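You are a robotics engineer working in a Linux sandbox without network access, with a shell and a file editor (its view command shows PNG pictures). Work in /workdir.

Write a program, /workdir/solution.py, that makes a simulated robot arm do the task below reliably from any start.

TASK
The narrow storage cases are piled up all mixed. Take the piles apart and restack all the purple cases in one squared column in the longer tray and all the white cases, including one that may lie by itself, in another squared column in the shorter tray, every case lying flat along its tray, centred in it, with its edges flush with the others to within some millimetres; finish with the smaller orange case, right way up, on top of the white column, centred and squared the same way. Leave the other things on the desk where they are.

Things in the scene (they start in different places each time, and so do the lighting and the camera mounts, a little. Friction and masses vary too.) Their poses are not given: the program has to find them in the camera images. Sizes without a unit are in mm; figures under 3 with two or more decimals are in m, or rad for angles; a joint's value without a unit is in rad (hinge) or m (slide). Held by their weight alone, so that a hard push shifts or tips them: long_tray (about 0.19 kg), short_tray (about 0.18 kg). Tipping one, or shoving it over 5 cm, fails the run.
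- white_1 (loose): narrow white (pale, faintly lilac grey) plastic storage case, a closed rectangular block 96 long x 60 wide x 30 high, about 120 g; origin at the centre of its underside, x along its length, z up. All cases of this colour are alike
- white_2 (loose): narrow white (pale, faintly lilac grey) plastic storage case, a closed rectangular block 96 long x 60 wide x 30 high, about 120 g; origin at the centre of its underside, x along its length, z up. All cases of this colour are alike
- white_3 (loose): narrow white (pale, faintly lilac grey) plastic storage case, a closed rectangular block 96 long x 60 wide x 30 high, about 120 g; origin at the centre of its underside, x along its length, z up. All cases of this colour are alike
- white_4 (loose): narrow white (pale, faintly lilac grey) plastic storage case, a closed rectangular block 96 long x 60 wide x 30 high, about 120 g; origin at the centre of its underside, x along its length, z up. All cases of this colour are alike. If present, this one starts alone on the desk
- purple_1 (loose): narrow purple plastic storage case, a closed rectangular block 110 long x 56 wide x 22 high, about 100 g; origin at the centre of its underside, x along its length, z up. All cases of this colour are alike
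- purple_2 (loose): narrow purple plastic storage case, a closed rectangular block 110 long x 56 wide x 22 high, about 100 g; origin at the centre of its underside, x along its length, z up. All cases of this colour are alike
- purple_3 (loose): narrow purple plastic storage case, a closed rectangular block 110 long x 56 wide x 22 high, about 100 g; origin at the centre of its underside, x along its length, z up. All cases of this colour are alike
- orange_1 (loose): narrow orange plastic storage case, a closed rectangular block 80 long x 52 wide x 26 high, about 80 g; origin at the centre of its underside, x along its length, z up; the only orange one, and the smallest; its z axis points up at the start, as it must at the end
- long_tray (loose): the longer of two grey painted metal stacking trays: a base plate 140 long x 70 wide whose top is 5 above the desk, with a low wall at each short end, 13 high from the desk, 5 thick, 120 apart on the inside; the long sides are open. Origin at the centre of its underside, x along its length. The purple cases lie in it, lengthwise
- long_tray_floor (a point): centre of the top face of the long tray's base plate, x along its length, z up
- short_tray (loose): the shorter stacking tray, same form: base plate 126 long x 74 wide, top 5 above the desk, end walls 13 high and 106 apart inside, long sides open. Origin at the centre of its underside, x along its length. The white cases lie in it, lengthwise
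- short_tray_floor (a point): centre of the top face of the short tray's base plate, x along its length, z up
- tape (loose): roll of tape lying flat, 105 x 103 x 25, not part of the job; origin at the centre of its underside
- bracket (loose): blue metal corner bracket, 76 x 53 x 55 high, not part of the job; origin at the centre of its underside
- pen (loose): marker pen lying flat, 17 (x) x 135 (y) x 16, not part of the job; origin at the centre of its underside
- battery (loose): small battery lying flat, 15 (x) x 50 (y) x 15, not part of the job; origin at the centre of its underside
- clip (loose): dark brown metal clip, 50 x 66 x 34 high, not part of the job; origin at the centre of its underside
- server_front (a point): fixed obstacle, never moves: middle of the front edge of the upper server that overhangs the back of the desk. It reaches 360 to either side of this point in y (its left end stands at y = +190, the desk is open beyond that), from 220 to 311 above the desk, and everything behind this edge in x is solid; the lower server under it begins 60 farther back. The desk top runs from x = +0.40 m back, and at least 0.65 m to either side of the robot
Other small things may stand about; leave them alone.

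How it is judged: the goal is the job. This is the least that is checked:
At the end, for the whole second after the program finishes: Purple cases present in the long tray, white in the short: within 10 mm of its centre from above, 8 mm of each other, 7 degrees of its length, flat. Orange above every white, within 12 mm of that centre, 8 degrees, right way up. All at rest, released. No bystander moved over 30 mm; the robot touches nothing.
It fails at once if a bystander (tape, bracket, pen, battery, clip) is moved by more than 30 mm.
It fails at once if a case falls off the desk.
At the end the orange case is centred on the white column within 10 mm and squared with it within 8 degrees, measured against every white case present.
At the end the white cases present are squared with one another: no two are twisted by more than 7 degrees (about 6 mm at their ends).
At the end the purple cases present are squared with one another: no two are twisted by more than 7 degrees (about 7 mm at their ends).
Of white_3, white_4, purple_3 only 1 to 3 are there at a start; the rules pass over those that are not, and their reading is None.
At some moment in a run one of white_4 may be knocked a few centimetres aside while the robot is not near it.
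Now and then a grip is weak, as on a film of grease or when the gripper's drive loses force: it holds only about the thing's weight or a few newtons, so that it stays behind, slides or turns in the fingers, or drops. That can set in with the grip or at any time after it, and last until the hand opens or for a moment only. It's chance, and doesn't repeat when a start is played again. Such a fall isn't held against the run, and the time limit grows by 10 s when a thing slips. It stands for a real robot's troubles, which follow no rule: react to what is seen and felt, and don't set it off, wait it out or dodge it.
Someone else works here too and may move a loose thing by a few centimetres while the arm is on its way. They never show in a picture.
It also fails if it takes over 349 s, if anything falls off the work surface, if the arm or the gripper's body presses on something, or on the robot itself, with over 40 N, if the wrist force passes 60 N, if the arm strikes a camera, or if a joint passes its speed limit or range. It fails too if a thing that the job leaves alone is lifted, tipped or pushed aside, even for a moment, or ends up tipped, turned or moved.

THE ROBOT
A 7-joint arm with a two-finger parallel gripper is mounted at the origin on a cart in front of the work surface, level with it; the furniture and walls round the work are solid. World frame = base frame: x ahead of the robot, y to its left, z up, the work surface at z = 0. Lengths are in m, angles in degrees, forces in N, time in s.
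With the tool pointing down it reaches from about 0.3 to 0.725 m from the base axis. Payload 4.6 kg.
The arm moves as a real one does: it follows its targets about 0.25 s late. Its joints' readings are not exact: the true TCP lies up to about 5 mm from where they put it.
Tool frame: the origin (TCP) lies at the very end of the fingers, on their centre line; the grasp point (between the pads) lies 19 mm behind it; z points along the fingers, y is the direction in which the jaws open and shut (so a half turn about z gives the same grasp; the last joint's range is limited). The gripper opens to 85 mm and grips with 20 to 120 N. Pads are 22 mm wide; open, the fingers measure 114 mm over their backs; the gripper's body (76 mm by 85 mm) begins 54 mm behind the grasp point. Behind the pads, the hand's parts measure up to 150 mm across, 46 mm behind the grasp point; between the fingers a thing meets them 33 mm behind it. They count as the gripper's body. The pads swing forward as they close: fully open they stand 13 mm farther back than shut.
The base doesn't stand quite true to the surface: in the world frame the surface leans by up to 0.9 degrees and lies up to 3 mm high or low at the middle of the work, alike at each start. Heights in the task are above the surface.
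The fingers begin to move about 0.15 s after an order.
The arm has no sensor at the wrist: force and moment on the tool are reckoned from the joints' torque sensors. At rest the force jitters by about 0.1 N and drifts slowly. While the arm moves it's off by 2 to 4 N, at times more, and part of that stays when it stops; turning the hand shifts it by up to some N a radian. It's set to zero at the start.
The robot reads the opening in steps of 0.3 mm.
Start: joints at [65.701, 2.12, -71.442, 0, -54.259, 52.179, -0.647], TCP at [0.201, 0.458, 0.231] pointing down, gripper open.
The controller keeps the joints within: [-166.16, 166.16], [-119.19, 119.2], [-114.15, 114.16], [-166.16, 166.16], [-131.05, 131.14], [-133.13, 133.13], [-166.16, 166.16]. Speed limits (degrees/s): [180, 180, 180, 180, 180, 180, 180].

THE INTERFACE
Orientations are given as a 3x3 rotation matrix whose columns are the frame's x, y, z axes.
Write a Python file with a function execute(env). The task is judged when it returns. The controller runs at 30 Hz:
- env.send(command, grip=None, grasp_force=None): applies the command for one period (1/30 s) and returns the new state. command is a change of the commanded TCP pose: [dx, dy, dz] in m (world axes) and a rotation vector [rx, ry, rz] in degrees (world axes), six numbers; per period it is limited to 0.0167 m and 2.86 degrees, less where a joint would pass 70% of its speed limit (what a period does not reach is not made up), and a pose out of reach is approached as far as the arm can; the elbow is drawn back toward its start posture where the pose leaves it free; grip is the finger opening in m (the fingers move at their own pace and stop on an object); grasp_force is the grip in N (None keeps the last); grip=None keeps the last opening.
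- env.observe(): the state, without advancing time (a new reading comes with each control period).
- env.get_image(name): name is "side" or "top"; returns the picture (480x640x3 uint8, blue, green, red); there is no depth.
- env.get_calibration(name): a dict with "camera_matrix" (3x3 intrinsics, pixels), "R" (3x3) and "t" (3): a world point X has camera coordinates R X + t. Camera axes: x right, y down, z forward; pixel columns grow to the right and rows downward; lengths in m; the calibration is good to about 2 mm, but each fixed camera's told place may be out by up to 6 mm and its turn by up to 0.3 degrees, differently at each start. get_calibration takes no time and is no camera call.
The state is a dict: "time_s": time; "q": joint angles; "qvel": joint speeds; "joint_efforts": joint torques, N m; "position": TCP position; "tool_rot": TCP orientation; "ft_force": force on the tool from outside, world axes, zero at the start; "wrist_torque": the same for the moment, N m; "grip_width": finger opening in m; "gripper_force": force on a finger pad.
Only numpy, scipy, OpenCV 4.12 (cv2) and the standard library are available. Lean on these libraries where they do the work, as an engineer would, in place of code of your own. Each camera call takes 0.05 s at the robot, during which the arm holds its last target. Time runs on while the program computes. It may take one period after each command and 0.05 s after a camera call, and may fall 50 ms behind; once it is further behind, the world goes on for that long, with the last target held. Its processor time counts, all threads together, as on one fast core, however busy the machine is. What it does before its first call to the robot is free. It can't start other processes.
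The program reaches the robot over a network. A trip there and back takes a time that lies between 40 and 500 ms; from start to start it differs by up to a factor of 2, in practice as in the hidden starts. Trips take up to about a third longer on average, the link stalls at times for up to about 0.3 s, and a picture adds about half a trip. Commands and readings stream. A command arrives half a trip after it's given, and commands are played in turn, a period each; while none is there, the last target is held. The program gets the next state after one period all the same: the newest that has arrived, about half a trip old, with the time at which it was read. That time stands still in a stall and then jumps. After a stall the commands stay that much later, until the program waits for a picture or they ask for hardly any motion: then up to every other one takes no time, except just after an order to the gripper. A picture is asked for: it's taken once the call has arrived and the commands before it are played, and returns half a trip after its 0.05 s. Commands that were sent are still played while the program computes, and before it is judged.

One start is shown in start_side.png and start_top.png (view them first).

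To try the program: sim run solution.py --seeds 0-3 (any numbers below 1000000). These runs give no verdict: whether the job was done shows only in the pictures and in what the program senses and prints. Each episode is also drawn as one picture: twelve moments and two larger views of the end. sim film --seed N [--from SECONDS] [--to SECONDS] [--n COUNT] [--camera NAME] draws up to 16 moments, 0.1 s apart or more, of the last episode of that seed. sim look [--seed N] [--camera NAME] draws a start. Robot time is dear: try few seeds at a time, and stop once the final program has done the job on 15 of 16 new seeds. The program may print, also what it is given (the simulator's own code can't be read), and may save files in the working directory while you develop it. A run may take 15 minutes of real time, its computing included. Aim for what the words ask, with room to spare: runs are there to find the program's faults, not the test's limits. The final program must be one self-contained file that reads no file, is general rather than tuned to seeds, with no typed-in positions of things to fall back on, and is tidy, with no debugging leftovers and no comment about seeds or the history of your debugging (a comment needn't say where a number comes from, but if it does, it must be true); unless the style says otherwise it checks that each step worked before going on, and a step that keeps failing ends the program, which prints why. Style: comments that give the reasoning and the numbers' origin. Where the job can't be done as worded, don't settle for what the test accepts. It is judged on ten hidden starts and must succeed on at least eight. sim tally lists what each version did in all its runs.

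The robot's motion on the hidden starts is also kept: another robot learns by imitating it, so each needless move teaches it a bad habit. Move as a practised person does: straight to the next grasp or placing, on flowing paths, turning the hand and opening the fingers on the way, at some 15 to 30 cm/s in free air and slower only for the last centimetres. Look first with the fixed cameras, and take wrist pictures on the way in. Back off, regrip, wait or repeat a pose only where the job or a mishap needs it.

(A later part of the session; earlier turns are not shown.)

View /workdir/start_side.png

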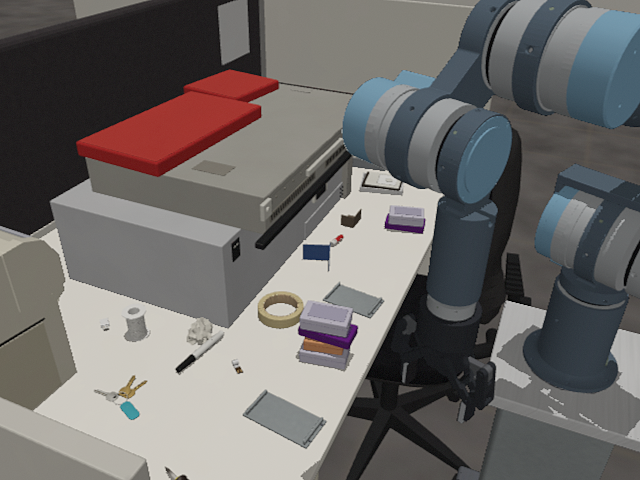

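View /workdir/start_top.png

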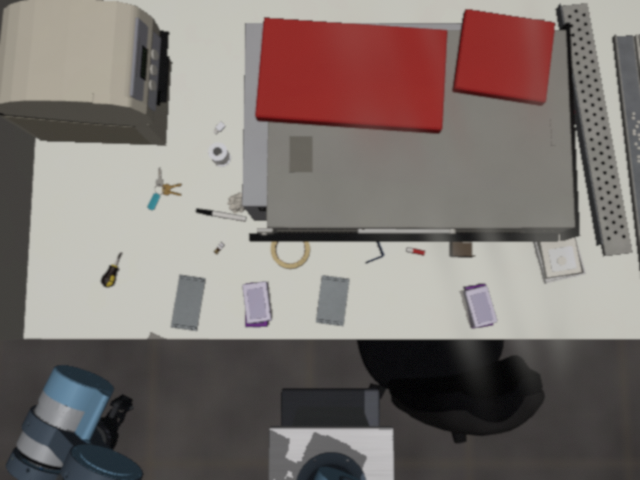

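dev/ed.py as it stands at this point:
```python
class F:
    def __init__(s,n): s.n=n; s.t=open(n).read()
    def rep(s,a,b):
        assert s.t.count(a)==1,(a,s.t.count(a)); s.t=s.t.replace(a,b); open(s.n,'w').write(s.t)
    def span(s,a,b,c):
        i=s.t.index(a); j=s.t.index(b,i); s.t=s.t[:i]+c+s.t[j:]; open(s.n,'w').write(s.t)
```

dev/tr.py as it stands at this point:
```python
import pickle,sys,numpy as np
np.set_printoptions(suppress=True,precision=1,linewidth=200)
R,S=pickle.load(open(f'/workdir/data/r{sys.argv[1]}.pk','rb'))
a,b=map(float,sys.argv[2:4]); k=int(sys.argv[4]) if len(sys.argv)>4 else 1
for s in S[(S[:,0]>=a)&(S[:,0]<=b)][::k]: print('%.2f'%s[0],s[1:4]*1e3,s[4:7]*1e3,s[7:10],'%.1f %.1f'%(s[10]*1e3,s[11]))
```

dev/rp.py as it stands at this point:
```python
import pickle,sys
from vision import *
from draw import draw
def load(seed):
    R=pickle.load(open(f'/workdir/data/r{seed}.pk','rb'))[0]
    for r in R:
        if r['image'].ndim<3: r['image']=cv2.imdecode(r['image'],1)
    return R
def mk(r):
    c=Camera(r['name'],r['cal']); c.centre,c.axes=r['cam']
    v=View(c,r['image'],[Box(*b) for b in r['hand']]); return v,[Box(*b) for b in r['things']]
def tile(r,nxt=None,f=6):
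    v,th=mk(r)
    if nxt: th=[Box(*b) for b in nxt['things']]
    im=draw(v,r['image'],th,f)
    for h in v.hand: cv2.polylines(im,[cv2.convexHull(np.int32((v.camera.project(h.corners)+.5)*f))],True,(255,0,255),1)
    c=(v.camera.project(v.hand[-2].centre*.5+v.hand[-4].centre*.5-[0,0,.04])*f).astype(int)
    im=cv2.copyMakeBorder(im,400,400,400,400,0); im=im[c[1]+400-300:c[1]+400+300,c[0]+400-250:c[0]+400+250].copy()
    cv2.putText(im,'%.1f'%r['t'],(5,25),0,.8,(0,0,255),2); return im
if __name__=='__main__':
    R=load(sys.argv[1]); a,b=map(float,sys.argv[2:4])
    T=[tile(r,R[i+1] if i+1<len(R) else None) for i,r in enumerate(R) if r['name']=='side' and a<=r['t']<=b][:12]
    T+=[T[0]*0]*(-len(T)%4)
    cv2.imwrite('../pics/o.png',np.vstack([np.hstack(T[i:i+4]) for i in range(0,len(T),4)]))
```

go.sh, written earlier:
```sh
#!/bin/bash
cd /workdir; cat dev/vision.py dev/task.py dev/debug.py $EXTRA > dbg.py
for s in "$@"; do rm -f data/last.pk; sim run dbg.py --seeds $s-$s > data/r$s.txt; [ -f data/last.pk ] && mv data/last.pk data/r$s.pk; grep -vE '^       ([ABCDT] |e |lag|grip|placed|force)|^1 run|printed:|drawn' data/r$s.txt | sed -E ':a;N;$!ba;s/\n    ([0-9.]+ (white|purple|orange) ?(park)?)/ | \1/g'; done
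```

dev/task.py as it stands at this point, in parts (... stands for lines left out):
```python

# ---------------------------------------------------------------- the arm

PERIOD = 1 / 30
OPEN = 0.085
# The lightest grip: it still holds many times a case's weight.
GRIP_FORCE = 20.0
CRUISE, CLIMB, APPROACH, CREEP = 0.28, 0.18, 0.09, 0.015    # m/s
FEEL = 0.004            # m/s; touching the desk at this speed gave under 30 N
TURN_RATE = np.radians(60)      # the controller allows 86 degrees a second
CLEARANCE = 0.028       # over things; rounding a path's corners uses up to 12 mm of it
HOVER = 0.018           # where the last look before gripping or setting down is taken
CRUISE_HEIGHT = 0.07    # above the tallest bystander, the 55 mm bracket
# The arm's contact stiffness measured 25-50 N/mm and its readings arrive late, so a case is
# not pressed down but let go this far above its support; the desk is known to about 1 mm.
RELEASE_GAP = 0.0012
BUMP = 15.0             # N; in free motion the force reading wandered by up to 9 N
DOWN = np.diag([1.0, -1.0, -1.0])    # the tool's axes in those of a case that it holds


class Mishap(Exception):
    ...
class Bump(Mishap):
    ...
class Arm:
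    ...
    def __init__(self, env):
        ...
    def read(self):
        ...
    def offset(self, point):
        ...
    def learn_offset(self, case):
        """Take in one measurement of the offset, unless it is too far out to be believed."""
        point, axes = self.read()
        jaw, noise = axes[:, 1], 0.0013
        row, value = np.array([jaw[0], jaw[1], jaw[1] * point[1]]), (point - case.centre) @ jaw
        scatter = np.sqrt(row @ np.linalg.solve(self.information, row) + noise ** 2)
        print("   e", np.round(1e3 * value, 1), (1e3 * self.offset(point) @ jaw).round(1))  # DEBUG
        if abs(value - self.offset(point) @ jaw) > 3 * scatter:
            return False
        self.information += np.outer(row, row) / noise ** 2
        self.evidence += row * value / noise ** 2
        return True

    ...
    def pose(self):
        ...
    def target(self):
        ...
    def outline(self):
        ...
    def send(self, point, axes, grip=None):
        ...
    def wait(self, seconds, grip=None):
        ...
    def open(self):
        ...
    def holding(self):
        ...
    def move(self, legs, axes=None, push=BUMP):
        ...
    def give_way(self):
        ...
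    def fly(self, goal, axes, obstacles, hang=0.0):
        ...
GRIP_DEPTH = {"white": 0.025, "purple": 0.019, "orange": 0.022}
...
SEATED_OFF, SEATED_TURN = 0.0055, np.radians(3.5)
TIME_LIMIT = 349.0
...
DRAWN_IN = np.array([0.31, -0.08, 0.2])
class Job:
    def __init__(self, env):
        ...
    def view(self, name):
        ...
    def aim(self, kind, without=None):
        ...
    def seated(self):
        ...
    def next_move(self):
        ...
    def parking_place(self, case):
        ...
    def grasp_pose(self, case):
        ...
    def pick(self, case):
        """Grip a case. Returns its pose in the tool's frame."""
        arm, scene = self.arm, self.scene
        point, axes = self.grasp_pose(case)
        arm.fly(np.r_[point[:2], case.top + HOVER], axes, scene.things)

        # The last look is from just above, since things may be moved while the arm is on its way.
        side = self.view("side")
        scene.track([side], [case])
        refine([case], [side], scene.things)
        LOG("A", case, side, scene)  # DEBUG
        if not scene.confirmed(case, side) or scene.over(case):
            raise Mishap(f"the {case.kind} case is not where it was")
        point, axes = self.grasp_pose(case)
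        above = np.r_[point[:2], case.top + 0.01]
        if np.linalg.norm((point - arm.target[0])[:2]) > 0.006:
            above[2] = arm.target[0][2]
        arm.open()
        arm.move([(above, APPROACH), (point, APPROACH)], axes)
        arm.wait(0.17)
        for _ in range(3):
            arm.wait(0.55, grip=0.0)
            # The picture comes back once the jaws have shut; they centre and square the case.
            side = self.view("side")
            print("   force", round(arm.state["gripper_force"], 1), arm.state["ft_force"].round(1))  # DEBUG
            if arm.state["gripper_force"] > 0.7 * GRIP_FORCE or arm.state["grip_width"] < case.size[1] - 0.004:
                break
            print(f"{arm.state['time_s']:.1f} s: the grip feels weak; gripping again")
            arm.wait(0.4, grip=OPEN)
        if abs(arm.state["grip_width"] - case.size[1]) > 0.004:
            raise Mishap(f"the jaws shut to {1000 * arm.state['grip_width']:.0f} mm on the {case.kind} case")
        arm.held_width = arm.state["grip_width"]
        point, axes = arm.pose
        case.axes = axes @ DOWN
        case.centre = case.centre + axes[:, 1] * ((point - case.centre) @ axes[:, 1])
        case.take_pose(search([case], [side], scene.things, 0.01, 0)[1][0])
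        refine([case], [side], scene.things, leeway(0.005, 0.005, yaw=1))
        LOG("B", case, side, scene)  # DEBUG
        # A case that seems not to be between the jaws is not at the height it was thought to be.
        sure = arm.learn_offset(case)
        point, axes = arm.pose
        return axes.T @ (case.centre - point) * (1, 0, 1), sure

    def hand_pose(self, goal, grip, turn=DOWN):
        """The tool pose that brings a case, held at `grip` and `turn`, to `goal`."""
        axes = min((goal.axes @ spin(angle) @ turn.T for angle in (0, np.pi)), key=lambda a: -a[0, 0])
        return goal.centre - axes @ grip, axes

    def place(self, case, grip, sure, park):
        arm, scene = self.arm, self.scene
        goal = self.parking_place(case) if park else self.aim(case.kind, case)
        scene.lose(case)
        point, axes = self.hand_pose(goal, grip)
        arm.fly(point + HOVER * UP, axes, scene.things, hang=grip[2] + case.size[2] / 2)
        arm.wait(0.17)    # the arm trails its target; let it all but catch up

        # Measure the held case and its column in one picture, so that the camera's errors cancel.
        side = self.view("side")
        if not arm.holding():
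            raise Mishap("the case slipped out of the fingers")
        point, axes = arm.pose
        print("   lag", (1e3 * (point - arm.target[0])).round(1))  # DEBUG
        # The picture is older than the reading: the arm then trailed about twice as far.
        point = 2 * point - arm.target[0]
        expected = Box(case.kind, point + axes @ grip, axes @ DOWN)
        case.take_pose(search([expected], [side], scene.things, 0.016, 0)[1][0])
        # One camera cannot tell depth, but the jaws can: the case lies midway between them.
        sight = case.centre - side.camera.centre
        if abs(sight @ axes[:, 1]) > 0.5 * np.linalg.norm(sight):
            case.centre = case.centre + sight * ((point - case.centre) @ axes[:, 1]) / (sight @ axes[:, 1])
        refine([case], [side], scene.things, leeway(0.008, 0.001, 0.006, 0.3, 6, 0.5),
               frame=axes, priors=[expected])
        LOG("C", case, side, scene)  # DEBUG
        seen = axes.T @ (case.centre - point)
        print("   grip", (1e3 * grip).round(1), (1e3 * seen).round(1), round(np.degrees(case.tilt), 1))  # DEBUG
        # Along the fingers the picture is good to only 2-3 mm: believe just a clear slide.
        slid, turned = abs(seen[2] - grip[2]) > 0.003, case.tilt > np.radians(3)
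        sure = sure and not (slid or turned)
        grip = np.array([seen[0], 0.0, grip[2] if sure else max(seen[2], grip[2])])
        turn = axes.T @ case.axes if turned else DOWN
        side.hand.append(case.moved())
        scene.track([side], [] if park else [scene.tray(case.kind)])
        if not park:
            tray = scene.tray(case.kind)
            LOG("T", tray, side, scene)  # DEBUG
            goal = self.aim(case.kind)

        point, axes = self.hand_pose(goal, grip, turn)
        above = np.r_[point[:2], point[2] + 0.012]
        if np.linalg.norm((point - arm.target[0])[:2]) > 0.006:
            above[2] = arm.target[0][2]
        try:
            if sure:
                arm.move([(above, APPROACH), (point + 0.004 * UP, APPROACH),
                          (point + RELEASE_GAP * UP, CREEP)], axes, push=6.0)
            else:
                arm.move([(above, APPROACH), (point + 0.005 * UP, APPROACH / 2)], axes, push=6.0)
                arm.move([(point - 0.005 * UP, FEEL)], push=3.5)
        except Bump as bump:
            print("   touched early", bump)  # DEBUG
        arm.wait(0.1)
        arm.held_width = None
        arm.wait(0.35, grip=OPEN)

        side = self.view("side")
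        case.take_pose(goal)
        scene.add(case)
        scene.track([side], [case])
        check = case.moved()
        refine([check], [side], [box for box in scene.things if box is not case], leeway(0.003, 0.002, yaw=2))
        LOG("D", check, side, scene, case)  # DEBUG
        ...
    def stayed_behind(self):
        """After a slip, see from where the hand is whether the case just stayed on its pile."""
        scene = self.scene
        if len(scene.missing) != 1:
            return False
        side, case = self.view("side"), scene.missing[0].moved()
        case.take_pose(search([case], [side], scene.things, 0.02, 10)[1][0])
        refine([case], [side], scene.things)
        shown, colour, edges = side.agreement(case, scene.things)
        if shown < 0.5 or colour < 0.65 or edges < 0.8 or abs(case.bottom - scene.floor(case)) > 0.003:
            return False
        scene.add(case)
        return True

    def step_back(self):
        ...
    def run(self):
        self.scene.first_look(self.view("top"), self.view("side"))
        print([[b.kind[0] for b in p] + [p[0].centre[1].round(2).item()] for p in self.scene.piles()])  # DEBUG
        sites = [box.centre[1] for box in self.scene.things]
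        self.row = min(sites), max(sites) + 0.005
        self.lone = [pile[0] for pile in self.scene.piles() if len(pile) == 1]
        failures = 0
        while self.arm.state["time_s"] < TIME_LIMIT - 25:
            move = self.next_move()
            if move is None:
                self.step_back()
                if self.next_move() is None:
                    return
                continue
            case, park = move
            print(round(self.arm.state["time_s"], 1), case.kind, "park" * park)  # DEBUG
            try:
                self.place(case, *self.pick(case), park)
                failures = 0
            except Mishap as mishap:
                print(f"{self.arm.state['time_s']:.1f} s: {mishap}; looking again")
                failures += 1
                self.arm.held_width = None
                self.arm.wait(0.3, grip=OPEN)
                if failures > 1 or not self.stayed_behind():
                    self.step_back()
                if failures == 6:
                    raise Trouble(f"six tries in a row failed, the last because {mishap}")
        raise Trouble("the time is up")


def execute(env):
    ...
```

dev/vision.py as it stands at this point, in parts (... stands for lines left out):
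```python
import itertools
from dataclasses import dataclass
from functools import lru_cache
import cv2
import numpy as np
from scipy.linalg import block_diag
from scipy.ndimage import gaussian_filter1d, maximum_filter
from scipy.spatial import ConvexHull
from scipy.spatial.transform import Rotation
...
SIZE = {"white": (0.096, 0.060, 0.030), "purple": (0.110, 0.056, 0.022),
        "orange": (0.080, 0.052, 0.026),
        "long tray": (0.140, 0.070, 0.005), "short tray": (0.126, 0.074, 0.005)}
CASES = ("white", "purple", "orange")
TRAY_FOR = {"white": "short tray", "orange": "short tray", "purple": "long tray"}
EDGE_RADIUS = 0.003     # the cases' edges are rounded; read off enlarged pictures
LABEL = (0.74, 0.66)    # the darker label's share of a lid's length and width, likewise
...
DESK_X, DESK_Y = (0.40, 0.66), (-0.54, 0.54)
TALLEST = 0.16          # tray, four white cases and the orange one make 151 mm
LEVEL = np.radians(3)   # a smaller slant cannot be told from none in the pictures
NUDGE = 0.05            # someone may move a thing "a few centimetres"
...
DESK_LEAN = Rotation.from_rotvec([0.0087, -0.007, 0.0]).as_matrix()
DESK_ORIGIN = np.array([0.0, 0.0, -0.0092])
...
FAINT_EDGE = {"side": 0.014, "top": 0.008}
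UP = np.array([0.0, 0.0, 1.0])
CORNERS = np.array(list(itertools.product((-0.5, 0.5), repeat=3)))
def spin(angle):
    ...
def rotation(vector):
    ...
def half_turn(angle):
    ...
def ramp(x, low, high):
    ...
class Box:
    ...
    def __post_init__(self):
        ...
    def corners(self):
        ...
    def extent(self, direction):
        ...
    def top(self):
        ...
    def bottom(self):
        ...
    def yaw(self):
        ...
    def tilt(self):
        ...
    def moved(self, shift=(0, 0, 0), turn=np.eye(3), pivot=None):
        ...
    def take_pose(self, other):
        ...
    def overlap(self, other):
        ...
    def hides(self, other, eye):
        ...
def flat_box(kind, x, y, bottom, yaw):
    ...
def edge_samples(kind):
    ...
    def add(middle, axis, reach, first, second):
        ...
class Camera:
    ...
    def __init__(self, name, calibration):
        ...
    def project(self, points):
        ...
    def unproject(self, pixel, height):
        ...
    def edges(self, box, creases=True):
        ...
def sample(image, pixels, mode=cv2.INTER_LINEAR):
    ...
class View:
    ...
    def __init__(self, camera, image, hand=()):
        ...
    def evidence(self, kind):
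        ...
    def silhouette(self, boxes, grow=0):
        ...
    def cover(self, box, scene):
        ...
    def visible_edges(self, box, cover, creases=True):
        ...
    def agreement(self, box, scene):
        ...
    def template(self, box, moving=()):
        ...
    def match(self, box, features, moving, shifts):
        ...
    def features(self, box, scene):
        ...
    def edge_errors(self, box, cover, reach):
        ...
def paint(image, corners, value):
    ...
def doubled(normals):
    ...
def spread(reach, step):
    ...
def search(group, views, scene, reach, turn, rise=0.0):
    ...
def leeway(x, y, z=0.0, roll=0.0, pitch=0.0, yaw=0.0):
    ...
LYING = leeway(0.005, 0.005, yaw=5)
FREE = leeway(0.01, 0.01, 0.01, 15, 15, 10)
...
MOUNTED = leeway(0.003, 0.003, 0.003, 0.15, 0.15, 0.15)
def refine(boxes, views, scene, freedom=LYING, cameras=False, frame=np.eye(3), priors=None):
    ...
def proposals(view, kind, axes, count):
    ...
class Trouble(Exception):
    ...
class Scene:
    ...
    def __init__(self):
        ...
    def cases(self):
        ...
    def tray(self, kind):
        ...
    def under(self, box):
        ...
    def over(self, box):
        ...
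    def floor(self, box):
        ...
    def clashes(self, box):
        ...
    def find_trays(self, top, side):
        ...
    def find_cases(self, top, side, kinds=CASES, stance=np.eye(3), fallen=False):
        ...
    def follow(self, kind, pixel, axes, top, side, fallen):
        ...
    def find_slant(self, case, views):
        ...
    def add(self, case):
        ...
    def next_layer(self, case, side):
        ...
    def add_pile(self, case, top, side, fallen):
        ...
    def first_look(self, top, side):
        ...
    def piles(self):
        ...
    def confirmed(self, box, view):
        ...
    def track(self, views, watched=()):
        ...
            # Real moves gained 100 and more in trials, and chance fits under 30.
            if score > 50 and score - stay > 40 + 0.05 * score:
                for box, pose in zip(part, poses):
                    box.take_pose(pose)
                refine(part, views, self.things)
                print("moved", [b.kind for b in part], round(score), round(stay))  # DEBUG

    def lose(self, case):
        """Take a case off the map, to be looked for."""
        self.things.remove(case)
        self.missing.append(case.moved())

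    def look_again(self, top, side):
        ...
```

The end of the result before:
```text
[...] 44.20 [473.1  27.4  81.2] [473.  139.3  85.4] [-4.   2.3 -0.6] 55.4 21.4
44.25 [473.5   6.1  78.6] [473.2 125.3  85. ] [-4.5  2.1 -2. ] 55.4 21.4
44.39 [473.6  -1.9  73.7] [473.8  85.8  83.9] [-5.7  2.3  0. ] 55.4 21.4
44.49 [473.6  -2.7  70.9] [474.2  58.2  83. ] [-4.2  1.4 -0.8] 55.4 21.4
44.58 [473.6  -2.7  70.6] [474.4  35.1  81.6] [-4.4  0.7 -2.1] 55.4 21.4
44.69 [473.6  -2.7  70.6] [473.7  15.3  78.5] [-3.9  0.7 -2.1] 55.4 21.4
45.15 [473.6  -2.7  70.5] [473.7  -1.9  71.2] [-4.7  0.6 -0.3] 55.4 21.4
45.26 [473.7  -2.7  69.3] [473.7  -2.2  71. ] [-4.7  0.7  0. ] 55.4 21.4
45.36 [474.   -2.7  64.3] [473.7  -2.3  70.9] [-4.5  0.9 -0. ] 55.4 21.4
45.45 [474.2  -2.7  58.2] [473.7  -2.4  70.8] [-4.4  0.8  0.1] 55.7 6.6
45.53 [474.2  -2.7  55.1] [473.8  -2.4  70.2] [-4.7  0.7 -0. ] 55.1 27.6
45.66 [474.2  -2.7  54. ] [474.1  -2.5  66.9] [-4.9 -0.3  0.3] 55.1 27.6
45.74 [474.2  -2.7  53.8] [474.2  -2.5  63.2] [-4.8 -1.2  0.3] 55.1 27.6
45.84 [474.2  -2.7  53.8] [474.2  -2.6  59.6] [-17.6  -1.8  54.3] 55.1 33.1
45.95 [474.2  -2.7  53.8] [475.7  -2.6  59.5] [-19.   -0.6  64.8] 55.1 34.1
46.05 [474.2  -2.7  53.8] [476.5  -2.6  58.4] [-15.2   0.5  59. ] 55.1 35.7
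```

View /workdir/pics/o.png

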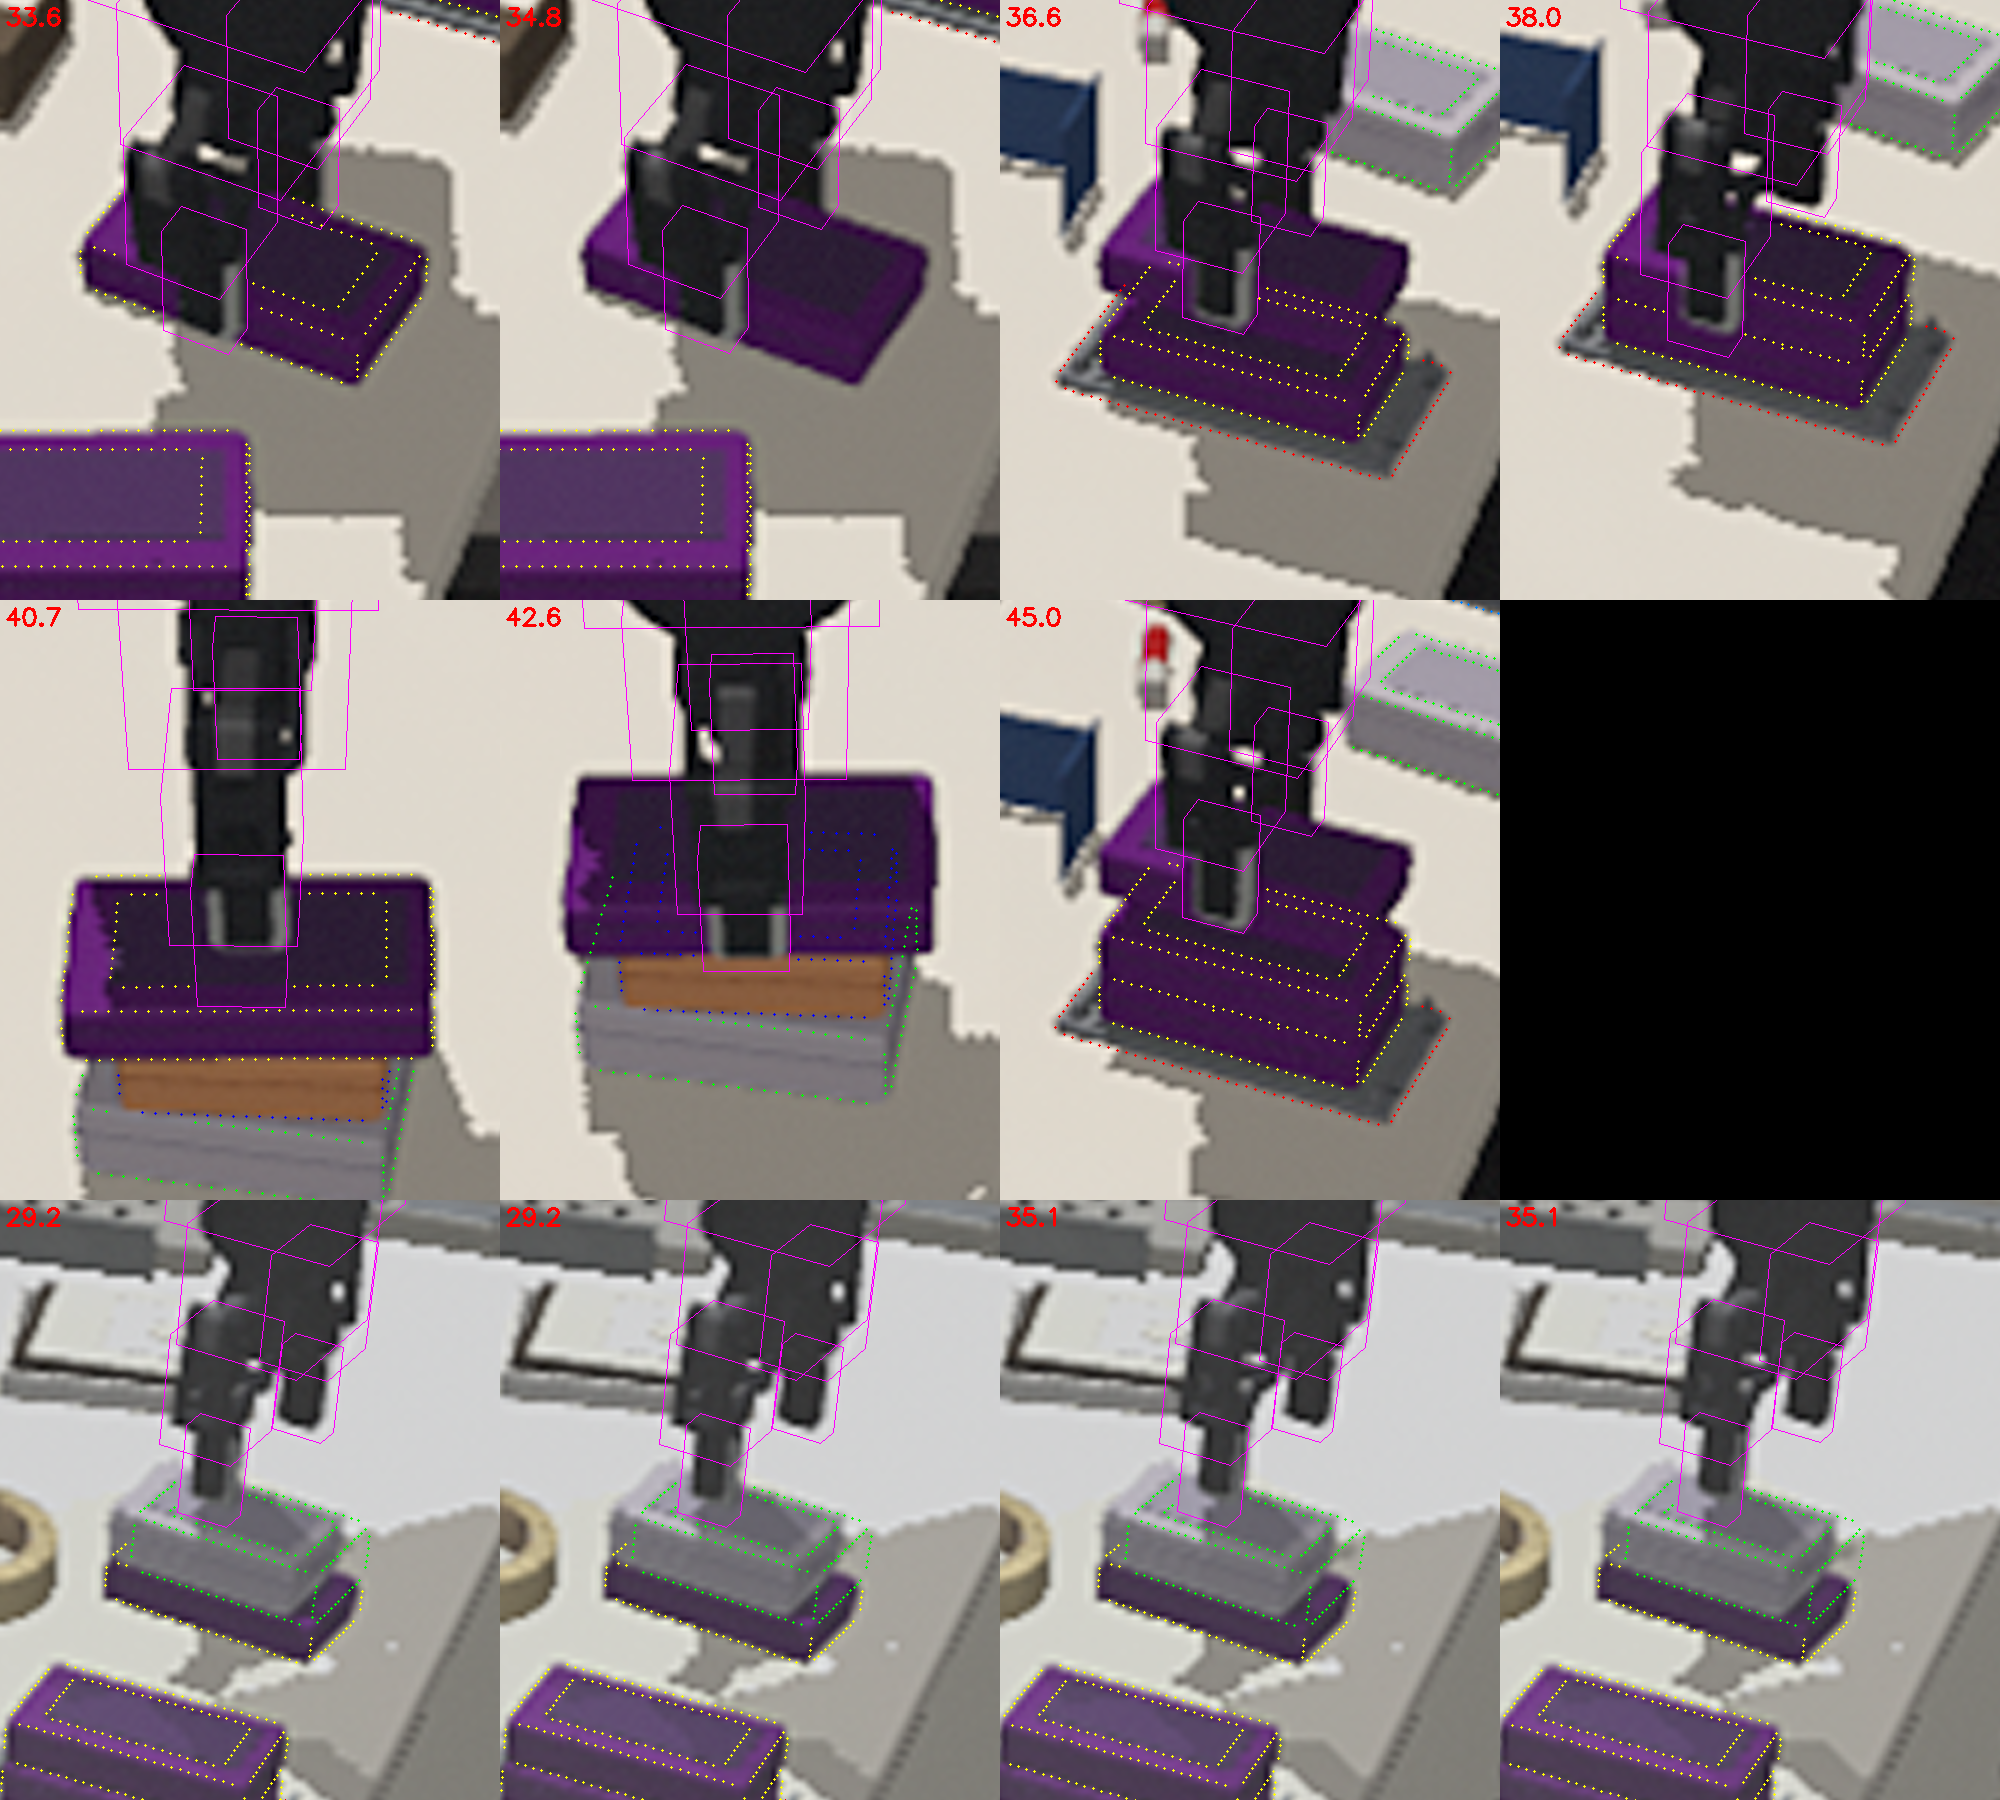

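```bash
cd /workdir/dev; cat > ease.py <<'E'
def _place(self,case,grip,sure,park):
    a=self.arm; w=a.state['grip_width']; print('w',w,a.state['gripper_force']); a.held_width=None
    a.move([(a.target[0]+.003*UP,.02)]); a.wait(.5)
    for d in (8,5,3,2,1.5,1,.6,.3,0,-.2):
        a.wait(.7,grip=w-d/1000); print(d,a.state['grip_width'],round(a.state['gripper_force'],1),a.state['ft_force'].round(1))
    a.wait(.7,grip=0.); print('shut',a.state['grip_width'],round(a.state['gripper_force'],1))
    for d in (2,1):
        a.wait(.7,grip=w-d/1000); print(d,a.state['grip_width'],round(a.state['gripper_force'],1),a.state['ft_force'].round(1))
    raise Trouble('x')
Job.place=_place
E
EXTRA=dev/ease.py ./go.sh 2 >/dev/null; cat ../data/r2.txt
```

```text
seed 2: ran (17.43 s, 1.13 s of it while the program computed)
  peaks (forces smoothed over 0.04 s; joint_speed as a share of its limit): {'wrist_N': 14.48, 'joint_speed': 0.18}; upsets: ['short_tray was moved 19 mm at 5.2 s']
  printed:
    [['l', -0.19], ['s', 0.0], ['w', 0.38], ['w', 'o', 'p', 0.19], ['p', 'w', -0.38]]
    0.6 purple 
       A [481.3 197.2  67. ] -11.3 [0.77 0.9  0.95]
       force 20.1 [-4.4 -2.9 16. ]
       B [481.7 198.9  67. ] -11.7 [0.61 0.9  0.94]
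       e 1.5 0.0
    w 0.055692000000000005 20.14934331178665
    8 0.055386000000000005 21.4 [-1.5 -1.2 -1. ]
    5 0.055386000000000005 21.4 [-1.6 -1.2 -1.1]
    3 0.055386000000000005 26.0 [-1.6 -1.4 -1.2]
    2 0.055386000000000005 26.0 [-1.7 -1.5 -1. ]
    1.5 0.055386000000000005 24.5 [-1.7 -1.5 -1. ]
    1 0.055386000000000005 24.5 [-1.7 -1.7 -1. ]
    0.6 0.055386000000000005 24.5 [-1.7 -1.7 -0.9]
    0.3 0.055386000000000005 23.1 [-1.7 -1.7 -0.8]
    0 0.055692000000000005 11.7 [-1.7 -1.7 -0.8]
    -0.2 0.055998 4.0 [-1.7 -1.8 -0.9]
    shut 0.055386000000000005 23.2
    2 0.055386000000000005 23.2 [-1.8 -1.7 -0.9]
    1 0.055386000000000005 23.2 [-1.9 -1.6 -0.8]
    Stopped: x.
seed 2 drawn, picture: /workdir/pics/film_29_2.png
1 run
```

```bash
cd /workdir/dev; python3 - <<'E'
from ed import F
v=F('vision.py'); t=F('task.py')
t.span("# The arm's contact stiffness","BUMP =",'''# The arm's contact stiffness measured 25-50 N/mm and its readings arrive too late to stop
# it, so the grip is eased for setting down: a case that touches early then slides in the
# pads. The pad force measured 38 N per mm of squeeze, so this much leaves about 9 N.
EASED_SQUEEZE = 0.00024
RELEASE_GAP = 0.0005    # about the error in the desk's height from place to place
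''')
t.rep("\nFEEL = 0.004            # m/s; touching the desk at this speed gave under 30 N","")
t.rep("CRUISE, CLIMB, APPROACH, CREEP = 0.28, 0.18, 0.09, 0.015","CRUISE, CLIMB, APPROACH, CREEP = 0.28, 0.18, 0.09, 0.03")
t.span("        # Along the fingers the picture","        side.hand.append",'''        # A case that has slid down will be pushed back up by its support.
        grip = np.array([seen[0], 0.0, grip[2]])
''')
t.rep("goal, grip, turn)\n        above","goal, grip)\n        above")
t.span("        try:\n            if sure","        arm.wait(0.1)\n        arm.held_width = None",'''        arm.wait(PERIOD, grip=case.size[1] - EASED_SQUEEZE)
        arm.move([(above, APPROACH), (point + 0.004 * UP, APPROACH), (point + RELEASE_GAP * UP, CREEP)],
                 axes, push=40.0)
''')
t.rep("""        arm.wait(0.35, grip=OPEN)

        side""","""        print("   eased", round(arm.state["gripper_force"], 1))  # DEBUG
        arm.wait(0.35, grip=OPEN)

        side""")
t.rep('''        # A case that seems not to be between the jaws is not at the height it was thought to be.
        sure = arm.learn_offset(case)
''','''        arm.learn_offset(case)
''')
t.rep(" * (1, 0, 1), sure"," * (1, 0, 1)")
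t.rep("def place(self, case, grip, sure, park):","def place(self, case, grip, park):")
t.rep("self.place(case, *self.pick(case), park)","self.place(case, self.pick(case), park)")
t.span("        if abs(value - self.offset(point) @ jaw) > 3","    @property\n    def pose",'''        if abs(value - self.offset(point) @ jaw) < 3 * scatter:
            self.information += np.outer(row, row) / noise ** 2
            self.evidence += row * value / noise ** 2

''')
t.rep('''    def hand_pose(self, goal, grip, turn=DOWN):
        """The tool pose that brings a case, held at `grip` and `turn`, to `goal`."""
        axes = min((goal.axes @ spin(angle) @ turn.T for angle in (0, np.pi)), key=lambda a: -a[0, 0])
''','''    def hand_pose(self, goal, grip):
        """The tool pose that brings a case, whose centre is held at `grip`, to `goal`."""
        axes = goal.axes @ DOWN
''')
t.rep('''        refine([case], [side], scene.things)
        LOG("A"''','''        scene.sharpen(case, [side])
        LOG("A"''')
v.rep('''    def lose(self, case):''','''    def sharpen(self, case, views):
        """Refit an uncovered case, whose pose may date from when it was buried."""
        if not any(box.kind == case.kind for box in self.under(case)):
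            case.take_pose(search([case], views, self.things, 0.016, 10)[1][0])
        refine([case], views, self.things)

    def lose(self, case):''')
E
echo "RELEASE_GAP=-0.007; TIME_LIMIT=50" > deep.py; EXTRA=dev/deep.py ./go.sh 1 4; grep -hE "eased|placed" ../data/r[14].txt; python3 tr.py 1 9.3 10.9 2
```

```text
seed 1: ran (29.42 s, 1.97 s of it while the program computed)
  peaks (forces smoothed over 0.04 s; joint_speed as a share of its limit): {'wrist_N': 28.11, 'joint_speed': 0.34}
    [['l', -0.0], ['s', -0.38], ['w', 'o', 'p', 'w', 0.38], ['p', 'w', 'p', 0.2], ['w', -0.19]] | 0.4 white 
       eased 13.2 | 10.9 purple 
       eased 11.5 | 19.5 white 
       eased 11.5
    Stopped: the time is up.
seed 4: ran (27.17 s, 2.62 s of it while the program computed)
  peaks (forces smoothed over 0.04 s; joint_speed as a share of its limit): {'wrist_N': 27.27, 'joint_speed': 0.22}
    [['l', -0.19], ['s', 0.38], ['w', 'o', 'p', 'w', 0.19], ['p', 'w', 'p', -0.37], ['w', 0.0]] | 0.6 white 
       eased 10.8 | 9.8 purple 
       eased 11.3 | 18.2 purple 
       eased 11.2
    Stopped: the time is up.
       eased 13.2
       placed off [ 0.7 -0.2  0. ] -0.0 [-3.8  0.1  1.5]
       eased 11.5
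       placed off [ 0.6  0.3 -0. ] -0.1 [-3.6 -0.8  1.3]
       eased 11.5
       placed off [-0.   1.1 -0. ] -0.2 [-4.9  1.   0.8]
       eased 10.8
       placed off [ 0.1  1.7 -0. ] 0.1 [2.1 3.4 1.9]
       eased 11.3
       placed off [ 0.3  1.8 -0. ] -0.3 [2.1 4.6 1.4]
       eased 11.2
       placed off [-0.6  0.5 -0. ] -0.1 [1.2 4.4 1.1]
9.33 [ 470.4 -381.9   28.6] [ 470.3 -380.1   30.5] [-5.2  2.1  0.4] 59.7 21.8
9.42 [ 470.4 -381.9   28.4] [ 470.4 -380.7   29.8] [-5.4  1.9  0.3] 59.7 21.8
9.49 [ 470.3 -381.9   27.3] [ 470.5 -381.1   29.4] [-5.1  1.8  0.3] 59.7 21.8
9.54 [ 470.2 -381.8   24.4] [ 470.5 -381.2   29.3] [-5.2  1.9  0.4] 59.7 21.8
9.63 [ 470.1 -381.8   19.9] [ 470.5 -381.4   29.1] [-5.1  2.   0.6] 59.7 21.8
9.69 [ 470.  -381.8   15.6] [ 470.5 -381.5   28.9] [-5.   2.   0.7] 59.7 21.8
9.74 [ 470.  -381.8   12.5] [ 470.5 -381.6   28.8] [-5.2  2.   1. ] 59.7 21.8
9.82 [ 470.  -381.8   10.3] [ 470.8 -381.9   28.3] [-5.7  1.9  1. ] 59.7 21.8
9.89 [ 470.  -381.8    8.2] [ 471.1 -382.2   26.6] [-5.9  1.5  0.7] 59.7 21.8
9.95 [ 470.  -381.8    6.3] [ 471.  -382.2   24.1] [-5.8  0.8  0.5] 59.7 21.8
10.03 [ 470.  -381.8    4.8] [ 470.6 -381.9   19.8] [-5.4  0.5  0.4] 59.7 12.5
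10.08 [ 470.  -381.8    3.9] [ 470.4 -381.8   17.3] [-4.9  0.4  0.7] 59.7 10.7
10.17 [ 470.  -381.8    3.6] [ 470.3 -381.7   13.8] [-4.7  0.3  1.1] 59.7 10.7
10.20 [ 470.  -381.8    3.6] [ 470.2 -381.7   12.5] [-4.2  0.4  0.7] 59.7 10.7
10.25 [ 470.  -381.8    3.6] [ 470.2 -381.7   10.7] [-4.6  0.2  0.2] 59.7 10.7
10.35 [ 470.  -381.8    3.6] [ 470.8 -382.3    9.4] [-8.5  3.8 26.6] 59.7 13.3
10.43 [ 470.  -381.8    3.6] [ 471.2 -382.5    8.2] [-7.4  4.8 27.8] 60.0 13.9
10.47 [ 470.  -381.8    3.6] [ 471.3 -382.5    7.6] [-7.   5.1 28.4] 60.0 14.2
10.55 [ 470.  -381.8    3.6] [ 471.4 -382.6    7. ] [-6.7  5.7 29.1] 60.0 14.5
10.61 [ 470.  -381.8    3.6] [ 471.5 -382.6    6.7] [-6.4  5.9 29.3] 60.0 14.6
```

```bash
cd /workdir/dev; python3 - <<'E'
from ed import F
t=F('task.py')
t.rep("""        arm.wait(PERIOD, grip=case.size[1] - EASED_SQUEEZE)
""","")
t.rep("""        point = 2 * point - arm.target[0]
""","""        point = 2 * point - arm.target[0]
        arm.wait(PERIOD, grip=case.size[1] - EASED_SQUEEZE)
""")
t.rep("arm.wait(0.55, grip=0.0)","arm.wait(0.55, grip=case.size[1] - 0.01)")
t.rep("so this much leaves about 9 N","and this much leaves about 11 N")
E
EXTRA=dev/short.py ./go.sh 1;  ./go.sh 6 7; python3 rp.py 1 60 95
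```

View /workdir/pics/o.png

```text
seed 1: ran (100.68 s, 6.37 s of it while the program computed)
  peaks (forces smoothed over 0.04 s; joint_speed as a share of its limit): {'wrist_N': 20.8, 'joint_speed': 0.34}; upsets: ['white_4 knocked at 38.6 s']
    [['l', -0.0], ['s', -0.38], ['w', 'o', 'p', 'w', 0.38], ['p', 'w', 'p', 0.2], ['w', -0.19]] | 0.4 white 
       eased 10.7 | 10.8 purple 
       eased 9.8 | 19.1 white 
       eased 11.6 | 27.3 purple 
       eased 9.2 | 35.5 purple 
    moved ['white'] 222 73
       eased 9.0 | 43.9 orange park
       eased 10.9 | 51.3 white 
       eased 9.5 | 60.3 white 
       eased 20.8 | 67.5 orange 
    moved ['white', 'white', 'white'] 260 204
       eased 12.7 | 77.8 orange park
       eased 14.6 | 84.7 white park
    86.8 s: the white case is not where it was; looking again
    moved ['white'] 358 241
    looked [['l', 'p', 'p', 'p'], ['s', 'w', 'w', 'w', 'w'], ['o']] missing [] | 89.4 white park
    moved ['white'] 161 112
       eased 10.7
    Stopped: the time is up.
seed 6: ran (83.92 s, 5.83 s of it while the program computed)
  peaks (forces smoothed over 0.04 s; joint_speed as a share of its limit): {'wrist_N': 16.66, 'joint_speed': 0.42}; upsets: ['white_4 knocked at 8.3 s']
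    [['l', 0.0], ['s', 0.37], ['p', 'w', 'p', 0.19], ['w', 'o', 'p', 'w', -0.19], ['w', -0.38]] | 0.6 purple 
       eased 10.4
    moved ['white'] 89 27 | 9.3 white 
       eased 10.8 | 18.1 white 
       eased 10.8 | 25.3 purple 
       eased 9.4 | 32.5 purple 
       eased 9.1 | 39.7 orange park
       eased 10.6 | 47.9 white 
       eased 10.9 | 57.2 white 
       eased 10.7 | 68.4 orange 
    72.8 s: the grip feels weak; gripping again
       eased 10.3
    looked [['l', 'p', 'p', 'p'], ['s', 'w', 'w', 'w', 'w', 'o']] missing []
    Done: both columns stand squared in their trays.
seed 7: ran (63.51 s, 3.59 s of it while the program computed)
  peaks (forces smoothed over 0.04 s; joint_speed as a share of its limit): {'wrist_N': 18.66, 'joint_speed': 0.23}
    [['l', -0.19], ['s', 0.19], ['w', 'o', 'p', 0.38], ['p', 'w', 'p', -0.37]] | 0.5 purple 
       eased 8.9 | 9.9 purple 
       eased 8.9 | 16.9 white 
       eased 13.8 | 25.3 purple 
       eased 11.3 | 33.7 orange park
       eased 10.0 | 42.7 white 
       eased 10.6 | 50.2 orange 
    53.8 s: the grip feels weak; gripping again
       eased 10.3
    looked [['l', 'p', 'p', 'p'], ['s', 'w', 'w', 'o']] missing []
    Done: both columns stand squared in their trays.
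```

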